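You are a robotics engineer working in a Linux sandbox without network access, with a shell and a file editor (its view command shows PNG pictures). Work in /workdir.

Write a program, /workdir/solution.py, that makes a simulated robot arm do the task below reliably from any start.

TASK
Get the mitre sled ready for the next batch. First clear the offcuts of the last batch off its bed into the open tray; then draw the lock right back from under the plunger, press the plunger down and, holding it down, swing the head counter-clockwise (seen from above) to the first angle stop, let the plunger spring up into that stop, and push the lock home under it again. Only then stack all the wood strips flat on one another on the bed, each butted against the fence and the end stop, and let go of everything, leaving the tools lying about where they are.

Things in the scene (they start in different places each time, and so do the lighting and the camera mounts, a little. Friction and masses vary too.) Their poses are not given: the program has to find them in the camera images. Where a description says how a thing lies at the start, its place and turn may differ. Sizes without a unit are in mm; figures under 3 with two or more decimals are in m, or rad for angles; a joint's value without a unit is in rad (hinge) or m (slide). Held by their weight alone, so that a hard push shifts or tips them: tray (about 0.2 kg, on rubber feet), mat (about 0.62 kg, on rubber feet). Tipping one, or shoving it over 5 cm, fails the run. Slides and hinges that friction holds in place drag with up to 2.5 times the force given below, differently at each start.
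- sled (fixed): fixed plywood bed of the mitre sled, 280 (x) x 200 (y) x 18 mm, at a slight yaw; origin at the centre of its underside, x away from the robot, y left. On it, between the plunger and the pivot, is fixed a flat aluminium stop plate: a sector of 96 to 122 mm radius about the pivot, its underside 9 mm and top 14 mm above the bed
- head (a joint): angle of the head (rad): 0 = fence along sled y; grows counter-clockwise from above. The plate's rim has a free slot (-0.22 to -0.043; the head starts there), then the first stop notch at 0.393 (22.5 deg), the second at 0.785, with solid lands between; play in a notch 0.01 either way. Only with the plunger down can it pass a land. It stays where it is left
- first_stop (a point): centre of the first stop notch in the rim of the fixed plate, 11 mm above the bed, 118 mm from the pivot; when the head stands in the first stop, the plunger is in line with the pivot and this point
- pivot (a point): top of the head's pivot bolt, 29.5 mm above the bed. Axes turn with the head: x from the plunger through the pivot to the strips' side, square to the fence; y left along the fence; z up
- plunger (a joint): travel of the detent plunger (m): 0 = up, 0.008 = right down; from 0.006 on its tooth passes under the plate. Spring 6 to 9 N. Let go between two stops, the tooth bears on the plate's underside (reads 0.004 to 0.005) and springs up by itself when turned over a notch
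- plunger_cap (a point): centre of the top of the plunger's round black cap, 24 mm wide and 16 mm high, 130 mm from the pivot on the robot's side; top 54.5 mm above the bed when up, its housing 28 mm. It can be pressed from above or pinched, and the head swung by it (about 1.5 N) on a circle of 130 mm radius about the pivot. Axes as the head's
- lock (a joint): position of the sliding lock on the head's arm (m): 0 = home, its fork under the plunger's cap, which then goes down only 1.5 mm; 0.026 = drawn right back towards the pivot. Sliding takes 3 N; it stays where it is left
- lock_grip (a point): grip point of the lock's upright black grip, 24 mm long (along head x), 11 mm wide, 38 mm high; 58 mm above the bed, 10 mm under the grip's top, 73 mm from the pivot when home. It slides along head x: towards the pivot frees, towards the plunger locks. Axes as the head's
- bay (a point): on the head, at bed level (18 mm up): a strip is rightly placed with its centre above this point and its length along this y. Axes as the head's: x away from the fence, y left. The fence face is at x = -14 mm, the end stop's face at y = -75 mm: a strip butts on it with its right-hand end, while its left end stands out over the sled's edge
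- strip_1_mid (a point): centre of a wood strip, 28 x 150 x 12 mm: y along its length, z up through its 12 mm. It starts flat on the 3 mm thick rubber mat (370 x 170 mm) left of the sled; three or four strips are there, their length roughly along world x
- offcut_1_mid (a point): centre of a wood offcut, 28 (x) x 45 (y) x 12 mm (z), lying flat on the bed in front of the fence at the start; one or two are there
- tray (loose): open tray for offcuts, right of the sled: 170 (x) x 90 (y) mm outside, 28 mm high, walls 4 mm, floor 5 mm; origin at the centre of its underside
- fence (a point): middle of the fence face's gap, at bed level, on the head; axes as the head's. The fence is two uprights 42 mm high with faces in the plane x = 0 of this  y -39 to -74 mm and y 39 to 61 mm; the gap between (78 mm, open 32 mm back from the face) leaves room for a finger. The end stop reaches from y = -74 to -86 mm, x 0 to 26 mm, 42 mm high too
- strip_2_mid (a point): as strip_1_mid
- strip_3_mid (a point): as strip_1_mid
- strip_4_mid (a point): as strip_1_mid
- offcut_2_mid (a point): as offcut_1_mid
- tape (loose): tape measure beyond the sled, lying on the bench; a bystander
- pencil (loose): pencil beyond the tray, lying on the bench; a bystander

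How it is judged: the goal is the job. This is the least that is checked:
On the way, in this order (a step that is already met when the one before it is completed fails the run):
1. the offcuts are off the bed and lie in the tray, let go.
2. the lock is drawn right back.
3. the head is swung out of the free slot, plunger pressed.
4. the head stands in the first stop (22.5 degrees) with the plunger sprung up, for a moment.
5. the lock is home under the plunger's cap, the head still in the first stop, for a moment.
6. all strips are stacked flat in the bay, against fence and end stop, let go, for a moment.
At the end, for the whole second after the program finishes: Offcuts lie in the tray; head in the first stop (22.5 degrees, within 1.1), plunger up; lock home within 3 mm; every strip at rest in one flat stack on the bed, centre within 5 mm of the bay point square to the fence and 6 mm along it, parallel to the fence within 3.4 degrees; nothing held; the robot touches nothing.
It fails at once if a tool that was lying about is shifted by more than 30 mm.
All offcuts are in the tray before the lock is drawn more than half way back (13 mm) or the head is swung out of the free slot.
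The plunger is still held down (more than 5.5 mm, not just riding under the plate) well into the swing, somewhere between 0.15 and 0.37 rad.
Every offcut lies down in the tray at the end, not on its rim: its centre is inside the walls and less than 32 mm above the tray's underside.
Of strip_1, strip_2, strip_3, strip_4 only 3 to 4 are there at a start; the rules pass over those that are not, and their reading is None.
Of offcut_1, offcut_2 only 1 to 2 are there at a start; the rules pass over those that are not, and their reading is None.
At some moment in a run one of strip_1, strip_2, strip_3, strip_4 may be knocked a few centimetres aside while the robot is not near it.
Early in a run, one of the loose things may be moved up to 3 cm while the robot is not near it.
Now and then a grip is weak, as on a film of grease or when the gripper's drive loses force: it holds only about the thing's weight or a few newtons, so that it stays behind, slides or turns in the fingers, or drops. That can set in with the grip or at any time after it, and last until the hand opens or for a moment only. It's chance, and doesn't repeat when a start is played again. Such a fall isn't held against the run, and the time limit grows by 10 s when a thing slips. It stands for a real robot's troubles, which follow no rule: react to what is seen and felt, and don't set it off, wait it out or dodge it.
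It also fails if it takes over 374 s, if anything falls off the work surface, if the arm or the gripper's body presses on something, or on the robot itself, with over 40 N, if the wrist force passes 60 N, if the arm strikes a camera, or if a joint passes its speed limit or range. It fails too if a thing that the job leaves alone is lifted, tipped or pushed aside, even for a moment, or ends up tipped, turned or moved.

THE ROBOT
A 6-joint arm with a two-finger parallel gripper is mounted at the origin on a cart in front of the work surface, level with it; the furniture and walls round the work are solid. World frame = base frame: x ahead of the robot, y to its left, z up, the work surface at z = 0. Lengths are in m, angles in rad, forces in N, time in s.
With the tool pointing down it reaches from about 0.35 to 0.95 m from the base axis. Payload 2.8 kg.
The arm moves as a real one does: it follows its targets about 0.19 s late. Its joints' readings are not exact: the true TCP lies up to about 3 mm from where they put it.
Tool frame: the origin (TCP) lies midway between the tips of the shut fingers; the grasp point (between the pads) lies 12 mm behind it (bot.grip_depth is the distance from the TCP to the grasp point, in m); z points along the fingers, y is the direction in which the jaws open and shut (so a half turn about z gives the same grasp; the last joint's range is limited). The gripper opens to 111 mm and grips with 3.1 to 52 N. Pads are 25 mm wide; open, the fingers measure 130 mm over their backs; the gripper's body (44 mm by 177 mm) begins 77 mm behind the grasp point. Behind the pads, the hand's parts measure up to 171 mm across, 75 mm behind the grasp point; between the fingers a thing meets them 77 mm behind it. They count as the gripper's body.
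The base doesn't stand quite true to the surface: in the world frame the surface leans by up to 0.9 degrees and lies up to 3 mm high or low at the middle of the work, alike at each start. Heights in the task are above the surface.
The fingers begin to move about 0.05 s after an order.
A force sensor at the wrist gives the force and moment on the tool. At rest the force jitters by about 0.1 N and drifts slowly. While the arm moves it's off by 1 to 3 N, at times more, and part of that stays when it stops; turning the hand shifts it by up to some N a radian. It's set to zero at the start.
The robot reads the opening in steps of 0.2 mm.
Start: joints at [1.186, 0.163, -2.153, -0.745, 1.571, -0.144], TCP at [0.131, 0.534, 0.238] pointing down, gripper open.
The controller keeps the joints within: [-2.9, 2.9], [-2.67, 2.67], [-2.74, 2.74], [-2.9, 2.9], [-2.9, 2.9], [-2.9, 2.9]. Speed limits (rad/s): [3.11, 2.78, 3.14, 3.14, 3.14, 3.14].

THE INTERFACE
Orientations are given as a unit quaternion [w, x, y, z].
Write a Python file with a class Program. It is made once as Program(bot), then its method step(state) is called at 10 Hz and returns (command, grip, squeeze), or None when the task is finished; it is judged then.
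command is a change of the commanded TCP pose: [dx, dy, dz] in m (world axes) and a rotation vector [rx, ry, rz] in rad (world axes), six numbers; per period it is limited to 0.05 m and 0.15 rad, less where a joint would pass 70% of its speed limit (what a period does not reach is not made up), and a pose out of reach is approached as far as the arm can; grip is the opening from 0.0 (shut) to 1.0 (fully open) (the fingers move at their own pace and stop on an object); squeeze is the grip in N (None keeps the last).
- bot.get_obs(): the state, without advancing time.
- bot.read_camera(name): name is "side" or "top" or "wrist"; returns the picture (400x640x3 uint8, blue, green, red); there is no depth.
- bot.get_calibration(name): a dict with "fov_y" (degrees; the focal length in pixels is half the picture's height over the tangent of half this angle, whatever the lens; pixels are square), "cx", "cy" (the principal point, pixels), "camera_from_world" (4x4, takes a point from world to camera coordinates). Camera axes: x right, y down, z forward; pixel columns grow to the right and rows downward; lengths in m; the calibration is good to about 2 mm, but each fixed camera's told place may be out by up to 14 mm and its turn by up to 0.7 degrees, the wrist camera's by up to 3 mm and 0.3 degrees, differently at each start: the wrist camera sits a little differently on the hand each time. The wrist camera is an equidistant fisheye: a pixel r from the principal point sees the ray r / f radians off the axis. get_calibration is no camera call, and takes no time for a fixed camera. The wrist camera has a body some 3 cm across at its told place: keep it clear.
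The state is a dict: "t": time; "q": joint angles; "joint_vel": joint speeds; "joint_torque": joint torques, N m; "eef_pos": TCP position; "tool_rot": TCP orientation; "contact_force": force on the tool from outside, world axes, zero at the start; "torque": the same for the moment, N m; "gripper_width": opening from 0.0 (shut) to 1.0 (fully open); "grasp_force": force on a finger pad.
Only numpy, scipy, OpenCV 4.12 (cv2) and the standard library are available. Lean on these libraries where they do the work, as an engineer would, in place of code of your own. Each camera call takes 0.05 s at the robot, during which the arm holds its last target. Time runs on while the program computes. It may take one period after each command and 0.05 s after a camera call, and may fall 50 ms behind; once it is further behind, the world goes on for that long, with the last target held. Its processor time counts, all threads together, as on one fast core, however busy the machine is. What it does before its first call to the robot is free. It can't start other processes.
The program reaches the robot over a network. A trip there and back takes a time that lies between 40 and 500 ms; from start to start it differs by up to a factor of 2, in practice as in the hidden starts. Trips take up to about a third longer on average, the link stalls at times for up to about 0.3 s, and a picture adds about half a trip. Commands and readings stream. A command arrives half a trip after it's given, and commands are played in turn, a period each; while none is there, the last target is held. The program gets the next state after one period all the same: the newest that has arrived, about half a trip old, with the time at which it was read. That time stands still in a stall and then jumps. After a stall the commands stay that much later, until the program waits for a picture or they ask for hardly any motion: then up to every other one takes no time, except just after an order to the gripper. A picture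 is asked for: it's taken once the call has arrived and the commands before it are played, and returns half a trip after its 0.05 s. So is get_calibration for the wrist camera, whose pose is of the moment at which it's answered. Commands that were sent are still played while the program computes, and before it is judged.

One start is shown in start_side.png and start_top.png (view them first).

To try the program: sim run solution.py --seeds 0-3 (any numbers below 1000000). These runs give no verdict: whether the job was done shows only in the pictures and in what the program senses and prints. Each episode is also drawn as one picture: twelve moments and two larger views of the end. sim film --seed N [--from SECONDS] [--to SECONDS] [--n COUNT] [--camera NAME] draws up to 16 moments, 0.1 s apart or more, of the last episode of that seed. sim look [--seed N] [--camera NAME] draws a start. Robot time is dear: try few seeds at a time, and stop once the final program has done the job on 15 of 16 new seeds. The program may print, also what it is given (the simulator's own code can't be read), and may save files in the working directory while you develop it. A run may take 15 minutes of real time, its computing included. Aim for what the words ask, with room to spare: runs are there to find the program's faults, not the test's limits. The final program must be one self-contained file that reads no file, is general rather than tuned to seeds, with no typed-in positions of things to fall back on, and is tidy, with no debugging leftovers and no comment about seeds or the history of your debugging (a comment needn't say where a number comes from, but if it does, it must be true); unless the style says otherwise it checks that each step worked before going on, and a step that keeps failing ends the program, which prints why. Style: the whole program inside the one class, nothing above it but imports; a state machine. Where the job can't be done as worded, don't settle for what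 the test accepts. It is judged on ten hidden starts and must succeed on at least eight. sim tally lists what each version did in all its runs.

View /workdir/start_side.png

View /workdir/start_top.png

```bash
cd /workdir; ls -la; sim --help; sim run --help; sim look --help; sim film --help; nproc; python3 -c "import cv2,scipy,numpy;print(cv2.__version__,scipy.__version__,numpy.__version__)"
```

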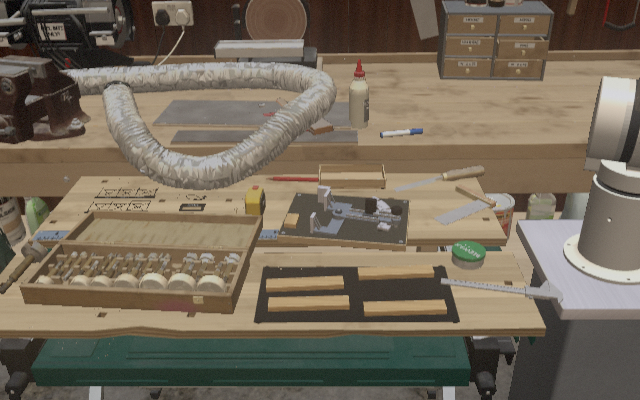

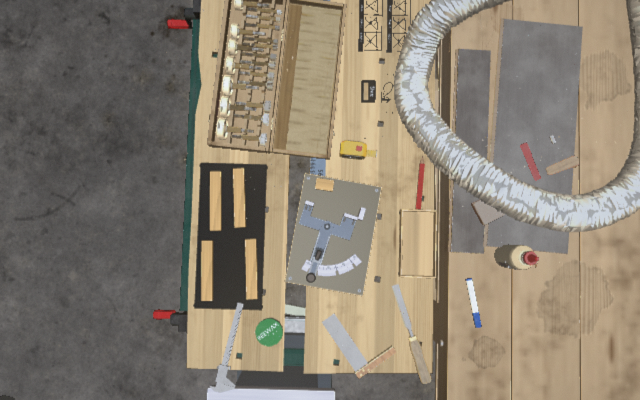

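```text
total 784
drwxr-xr-x  3 agent agent   4096 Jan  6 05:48 .
drwxr-xr-x 23 root  root    4096 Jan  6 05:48 ..
drwxr-xr-x  2 agent agent   4096 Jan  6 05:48 pics
-rw-r--r--  1 agent agent 413190 Jan  1  1970 start_side.png
-rw-r--r--  1 agent agent 376394 Jan  1  1970 start_top.png
usage: sim [-h] {run,look,film,tally} ...

positional arguments:
  {run,look,film,tally}

options:
  -h, --help            show this help message and exit
usage: sim run [-h] [--seeds SEEDS] [--film] program

positional arguments:
  program

options:
  -h, --help     show this help message and exit
  --seeds SEEDS
  --film
usage: sim look [-h] [--seed SEED] [--camera CAMERA]

options:
  -h, --help       show this help message and exit
  --seed SEED
  --camera CAMERA
usage: sim film [-h] [--seed SEED] [--from START] [--to STOP] [--n N]
                [--camera CAMERA]

options:
  -h, --help       show this help message and exit
  --seed SEED
  --from START
  --to STOP
  --n N
  --camera CAMERA
4
4.12.0 1.16.1 2.3.5
```

```bash
cd /workdir; mkdir -p d; cat > probe.py <<'E'
import numpy as np, cv2, pickle, os
class Program:
    def __init__(s,bot):
        s.bot=bot
    def step(s,st):
        np.set_printoptions(precision=4,suppress=True)
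        print(st, s.bot.grip_depth, [a for a in dir(s.bot) if not a.startswith('_')])
        k=len([f for f in os.listdir('d') if f.startswith('p0_')])
        o={}
        for n in ['side','top','wrist']:
            im=s.bot.read_camera(n); c=s.bot.get_calibration(n); print(n,c,np.linalg.inv(c['camera_from_world']), s.bot.get_obs()['t'])
            o[n]=(im,c)
        pickle.dump((o,st),open(f'd/p0_{k}.pkl','wb'))
        cv2.imwrite('d/w.png',o['wrist'][0])
        return None
E
time sim run probe.py --seeds 0; ls pics d; for s in 1 2 3 4 5 6; do sim look --seed $s --camera top; done
```

```text
seed 0: ran (3.29 s)
  peaks (forces smoothed over 0.04 s; joint_speed as a share of its limit): {'wrist_N': 0.02, 'joint_speed': 0.0}
  printed:
    {'t': 0.0, 'q': array([ 1.1856,  0.1631, -2.1538, -0.7445,  1.5708, -0.1445]), 'joint_vel': array([ 0.0016, -0.0007, -0.0041, -0.0017, -0.0031, -0.    ]), 'joint_torque': array([ -0.0963, -30.3522,  16.6108,  -4.3648,  -0.0007,   0.0016]), 'eef_pos': array([0.131 , 0.5337, 0.2379]), 'tool_rot': array([ 0.0004,  0.7869,  0.6171, -0.0007]), 'contact_force': array([0., 0., 0.]), 'torque': array([-0.0001, -0.0012,  0.0007]), 'grasp_force': 0.0, 'gripper_width': 0.9998377793799567} 0.0115 ['PlanningError', 'get_calibration', 'get_obs', 'grip_depth', 'read_camera']
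    side {'fov_y': 36.938335848852056, 'cx': 320.4758239998326, 'cy': 210.93589693389944, 'camera_from_world': array([[-0.9997, -0.0262, -0.0026,  0.6013],
           [-0.0105,  0.4865, -0.8736,  0.1188],
           [ 0.0242, -0.8733, -0.4866,  1.2504],
           [ 0.    ,  0.    ,  0.    ,  1.    ]])} [[-0.9997 -0.0105  0.0242  0.5721]
     [-0.0262  0.4865 -0.8733  1.0499]
     [-0.0026 -0.8736 -0.4866  0.7138]
     [ 0.      0.      0.      1.    ]] 0.375
    top {'fov_y': 40.601294754670334, 'cx': 319.56043594686673, 'cy': 199.31332295049015, 'camera_from_world': array([[-0.003 , -1.    , -0.0031, -0.0818],
           [-0.999 ,  0.0031, -0.0457,  0.63  ],
           [ 0.0457,  0.003 , -0.999 ,  1.3637],
           [ 0.    ,  0.    ,  0.    ,  1.    ]])} [[-0.003  -0.999   0.0457  0.5667]
     [-1.      0.0031  0.003  -0.0878]
     [-0.0031 -0.0457 -0.999   1.3908]
     [ 0.      0.      0.      1.    ]] 0.9667
    wrist {'fov_y': 64.91870042408895, 'cx': 316.086323517868, 'cy': 198.88551963661862, 'camera_from_world': array([[ 0.9711, -0.2388,  0.0007,  0.0207],
           [-0.2286, -0.9284,  0.2929,  0.4865],
           [-0.0693, -0.2845, -0.9562,  0.5677],
           [ 0.    ,  0.    ,  0.    ,  1.    ]])} [[ 0.9711 -0.2286 -0.0693  0.1305]
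     [-0.2388 -0.9284 -0.2845  0.6182]
     [ 0.0007  0.2929 -0.9562  0.4003]
     [ 0.      0.      0.      1.    ]] 1.825
1 run
d:
p0_0.pkl
w.png

pics:
picture: /workdir/pics/look_1.png
picture: /workdir/pics/look_2.png
picture: /workdir/pics/look_3.png
picture: /workdir/pics/look_4.png
picture: /workdir/pics/look_5.png
picture: /workdir/pics/look_6.png

real	0m12.060s
user	0m0.043s
sys	0m0.005s
```

```bash
cd /workdir; python3 -c "
import cv2,numpy as np
ims=[cv2.imread(f'pics/look_{i}.png') for i in range(1,7)];print(ims[0].shape)
ims=[cv2.resize(i[100:400,150:480],None,fx=2,fy=2,interpolation=cv2.INTER_CUBIC) for i in ims]
cv2.imwrite('d/m.png',np.vstack([np.hstack(ims[:3]),np.hstack(ims[3:])]))"
```

View /workdir/d/m.png

View /workdir/d/w.png

```text
(400, 640, 3)
```

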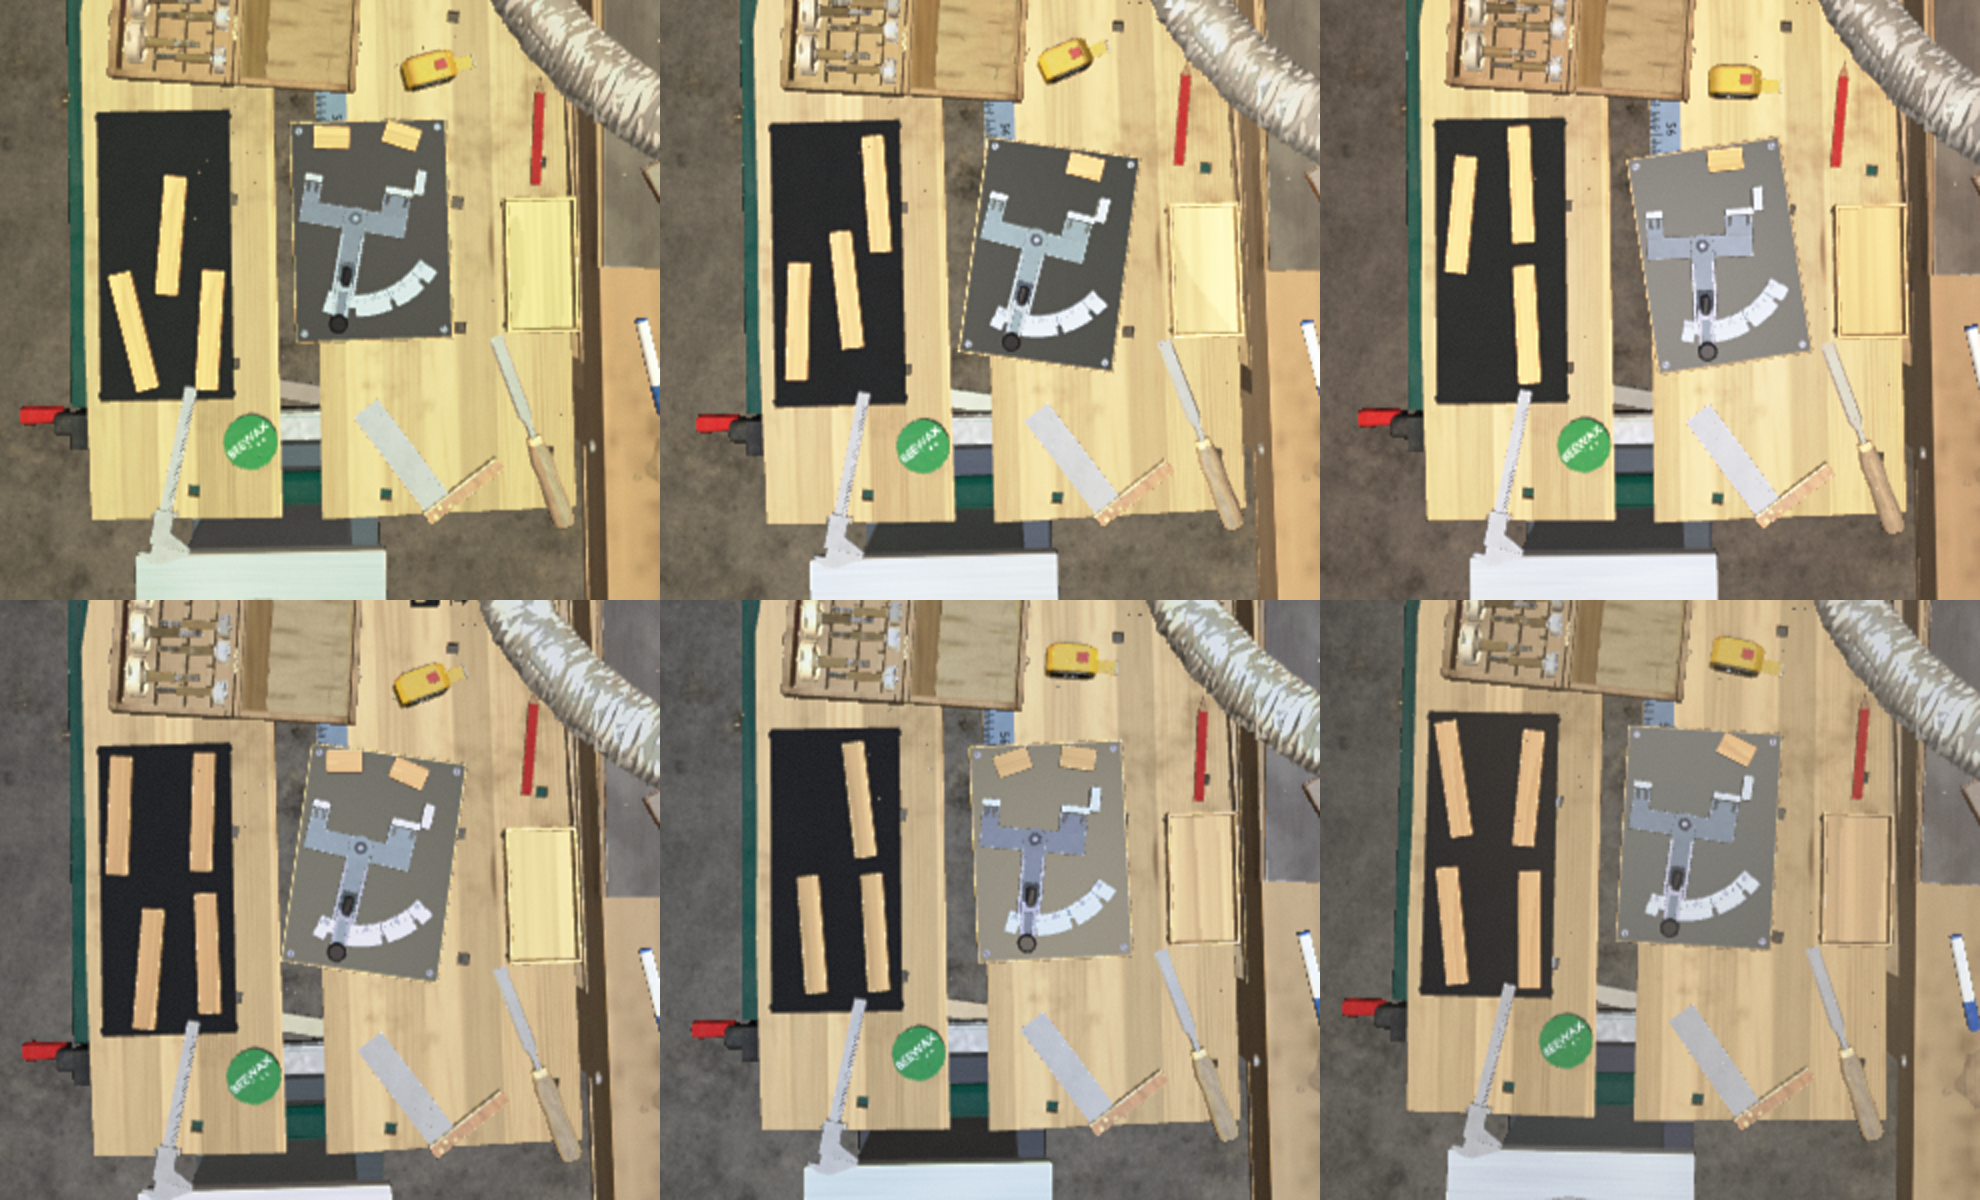

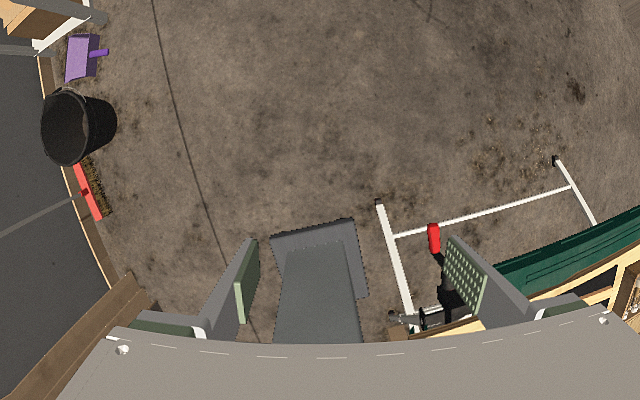

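```bash
cd /workdir; cat > probe.py <<'E'
import numpy as np, cv2, pickle, os, time
from scipy.spatial.transform import Rotation as R
class Program:
    def __init__(s,bot):
        s.bot=bot; s.g=None; s.log=[]; s.shots=[]
    def step(s,st):
        s.st=st
        if s.g is None:
            s.p=st['eef_pos'].copy(); s.R=R.from_quat(st['tool_rot'],scalar_first=True); s.grip=1.; s.g=s.main()
            m=s.R.as_matrix(); s.yaw=np.arctan2(m[1,0],m[0,0])
        s.log.append((st,s.p.copy(),s.yaw))
        return next(s.g,None)
    def go(s,p,yaw):
        Rn=R.from_euler('xz',[np.pi,yaw]); c=np.r_[p-s.p,(Rn*s.R.inv()).as_rotvec()]; s.p=p.copy(); s.R=Rn; s.yaw=yaw
        return c,s.grip,20
    def move(s,p,yaw,v=.25):
        p=np.array(p,float);p0=s.p.copy();y0=s.yaw
        n=int(max(np.linalg.norm(p-p0)/v,abs(yaw-y0)/.8,.4)*10)+1
        for i in range(1,n+1):
            u=i/n;u=u*u*(3-2*u); yield s.go(p0+(p-p0)*u,y0+(yaw-y0)*u)
        for i in range(9): yield s.go(p,yaw)
    def shot(s,n='wrist'):
        im=s.bot.read_camera(n); c=s.bot.get_calibration(n); st=s.bot.get_obs(); s.shots.append((n,im,c,st))
        print(n,round(st['t'],2),(st['eef_pos']-s.p)*1e3,st['q'],st['contact_force'])
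    def main(s):
        np.set_printoptions(precision=3,suppress=True)
        s.shot('top'); s.shot('side')
        for p,y,g in [((.5,.14,.2),0,1),((.5,.12,.16),1.57,1),((.5,-.10,.2),0,1),((.45,-.09,.12),0,1),((.56,-.10,.12),0,1),((.52,-.14,.13),1.57,1),((.5,-.29,.16),1.57,1),((.56,-.10,.16),-1.57,1),((.56,-.10,.16),-1.57,0)]:
            s.grip=g
            yield from s.move(p,y); s.shot()
        pickle.dump((s.shots,s.log),open('d/p1_%d.pkl'%(s.shots[0][2]['fov_y']*1000),'wb'))
        print(int(s.shots[0][2]['fov_y']*1000))
E
time sim run probe.py --seeds 0-2; ls d pics
```

```text
seed 0: ran (33.66 s)
  peaks (forces smoothed over 0.04 s; joint_speed as a share of its limit): {'wrist_N': 1.33, 'joint_speed': 0.41}
  printed:
    top 0.38 [-0.043 -0.031 -0.021] [ 1.186  0.163 -2.154 -0.744  1.571 -0.144] [-0.026 -0.08   0.15 ]
    side 0.97 [-0.008  0.007 -0.023] [ 1.186  0.163 -2.154 -0.745  1.571 -0.144] [-0.062 -0.255  0.089]
    wrist 5.2 [0.077 0.321 0.518] [ 0.121  0.183 -2.287 -0.9    1.57   0.121] [-0.054 -0.221 -0.399]
    wrist 9.04 [0.154 0.331 0.595] [ 0.081  0.282 -2.343 -1.054  1.572 -1.489] [-0.11   0.149  0.244]
    wrist 12.95 [0.165 0.445 0.587] [-0.353  0.164 -2.313 -0.907  1.571 -0.352] [ 0.205 -0.256 -0.419]
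    wrist 15.24 [0.107 0.324 0.584] [-0.37   0.339 -2.531 -1.3    1.571 -0.37 ] [ 0.512 -0.424 -0.071]
    wrist 17.55 [0.256 0.398 0.948] [-0.316  0.475 -2.213 -1.119  1.571 -0.316] [ 0.379 -0.281 -0.242]
    wrist 21.4 [0.146 0.35  0.607] [-0.41   0.406 -2.296 -1.131  1.572 -1.98 ] [ 0.123  0.294 -0.126]
    wrist 24.02 [0.113 0.411 0.547] [-0.663  0.386 -2.16  -0.975  1.572 -2.233] [-0.432  0.151 -0.175]
    wrist 29.86 [-0.062  0.329 -0.123] [-0.315  0.373 -2.187 -0.988  1.569  1.255] [ 0.097 -0.695 -0.183]
    wrist 32.16 [0.166 0.268 0.857] [-0.315  0.371 -2.187 -0.988  1.569  1.255] [-0.047 -0.698  0.048]
    40601
seed 1: ran (30.46 s)
  peaks (forces smoothed over 0.04 s; joint_speed as a share of its limit): {'wrist_N': 1.32, 'joint_speed': 0.41}
  printed:
    top 0.27 [-0.004  0.006  0.023] [ 1.186  0.163 -2.154 -0.744  1.571 -0.144] [-0.074  0.047  0.007]
    side 0.58 [ 0.055 -0.029  0.014] [ 1.186  0.163 -2.154 -0.744  1.571 -0.144] [-0.062  0.031 -0.06 ]
    wrist 4.33 [0.094 0.481 0.559] [ 0.121  0.183 -2.287 -0.9    1.571  0.121] [-0.499  0.499 -0.278]
    wrist 7.88 [0.19  0.358 0.643] [ 0.081  0.282 -2.343 -1.054  1.572 -1.489] [0.157 0.014 0.264]
    wrist 11.43 [0.187 0.448 0.58 ] [-0.353  0.164 -2.313 -0.907  1.571 -0.353] [-0.289  0.464 -0.138]
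    wrist 13.47 [0.142 0.316 0.644] [-0.37   0.339 -2.531 -1.3    1.571 -0.37 ] [-0.395  0.104  0.295]
    wrist 15.53 [0.269 0.284 0.984] [-0.316  0.475 -2.213 -1.119  1.571 -0.316] [-0.472  0.098 -0.162]
    wrist 19.07 [0.142 0.368 0.597] [-0.41   0.406 -2.296 -1.13   1.572 -1.98 ] [ 0.292 -0.023  0.144]
    wrist 21.33 [0.284 0.539 0.619] [-0.663  0.386 -2.16  -0.975  1.573 -2.233] [0.257 0.053 0.169]
    wrist 26.95 [-0.066  0.383 -0.127] [-0.315  0.373 -2.187 -0.988  1.569  1.255] [-0.271  0.474  0.017]
    wrist 29.04 [0.131 0.321 0.812] [-0.315  0.371 -2.187 -0.988  1.569  1.255] [-0.406  0.373 -0.061]
    40601
seed 2: ran (34.4 s)
  peaks (forces smoothed over 0.04 s; joint_speed as a share of its limit): {'wrist_N': 1.32, 'joint_speed': 0.41}
  printed:
    top 0.38 [ 0.046 -0.001 -0.004] [ 1.186  0.163 -2.154 -0.745  1.571 -0.144] [ 0.181  0.067 -0.112]
    side 0.97 [0.018 0.004 0.006] [ 1.186  0.163 -2.154 -0.744  1.571 -0.144] [0.033 0.075 0.089]
    wrist 5.08 [0.108 0.491 0.579] [ 0.121  0.183 -2.287 -0.9    1.571  0.121] [0.012 0.058 0.511]
    wrist 8.96 [0.222 0.335 0.696] [ 0.081  0.282 -2.343 -1.054  1.572 -1.489] [ 0.07  -0.087  0.136]
    wrist 12.9 [0.207 0.448 0.623] [-0.353  0.164 -2.312 -0.907  1.571 -0.353] [ 0.055 -0.23  -0.061]
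    wrist 15.37 [0.148 0.324 0.606] [-0.37   0.339 -2.531 -1.3    1.571 -0.37 ] [0.029 0.007 0.175]
    wrist 17.86 [0.314 0.454 0.983] [-0.316  0.475 -2.213 -1.119  1.571 -0.316] [-0.338 -0.422 -0.206]
    wrist 21.83 [0.164 0.357 0.598] [-0.41   0.406 -2.296 -1.13   1.572 -1.98 ] [ 0.22   0.098 -0.348]
    wrist 24.58 [0.157 0.376 0.591] [-0.663  0.386 -2.16  -0.975  1.572 -2.233] [ 0.125 -0.084  0.302]
    wrist 30.47 [0.079 0.334 0.303] [-0.315  0.372 -2.187 -0.988  1.569  1.255] [-0.406 -0.193  0.191]
    wrist 32.9 [0.08  0.359 0.281] [-0.315  0.373 -2.187 -0.988  1.569  1.255] [-0.447 -0.094 -0.118]
    40601
seed 0 drawn, picture: /workdir/pics/film_4_0.png
seed 1 drawn, picture: /workdir/pics/film_4_1.png
seed 2 drawn, picture: /workdir/pics/film_4_2.png
3 run
d:
m.png
p0_0.pkl
p1_40601.pkl
w.png

pics:
film_4_0.png
film_4_1.png
film_4_2.png
look_1.png
look_2.png
look_3.png
look_4.png
look_5.png
look_6.png

real	0m50.452s
user	0m0.037s
sys	0m0.015s
```

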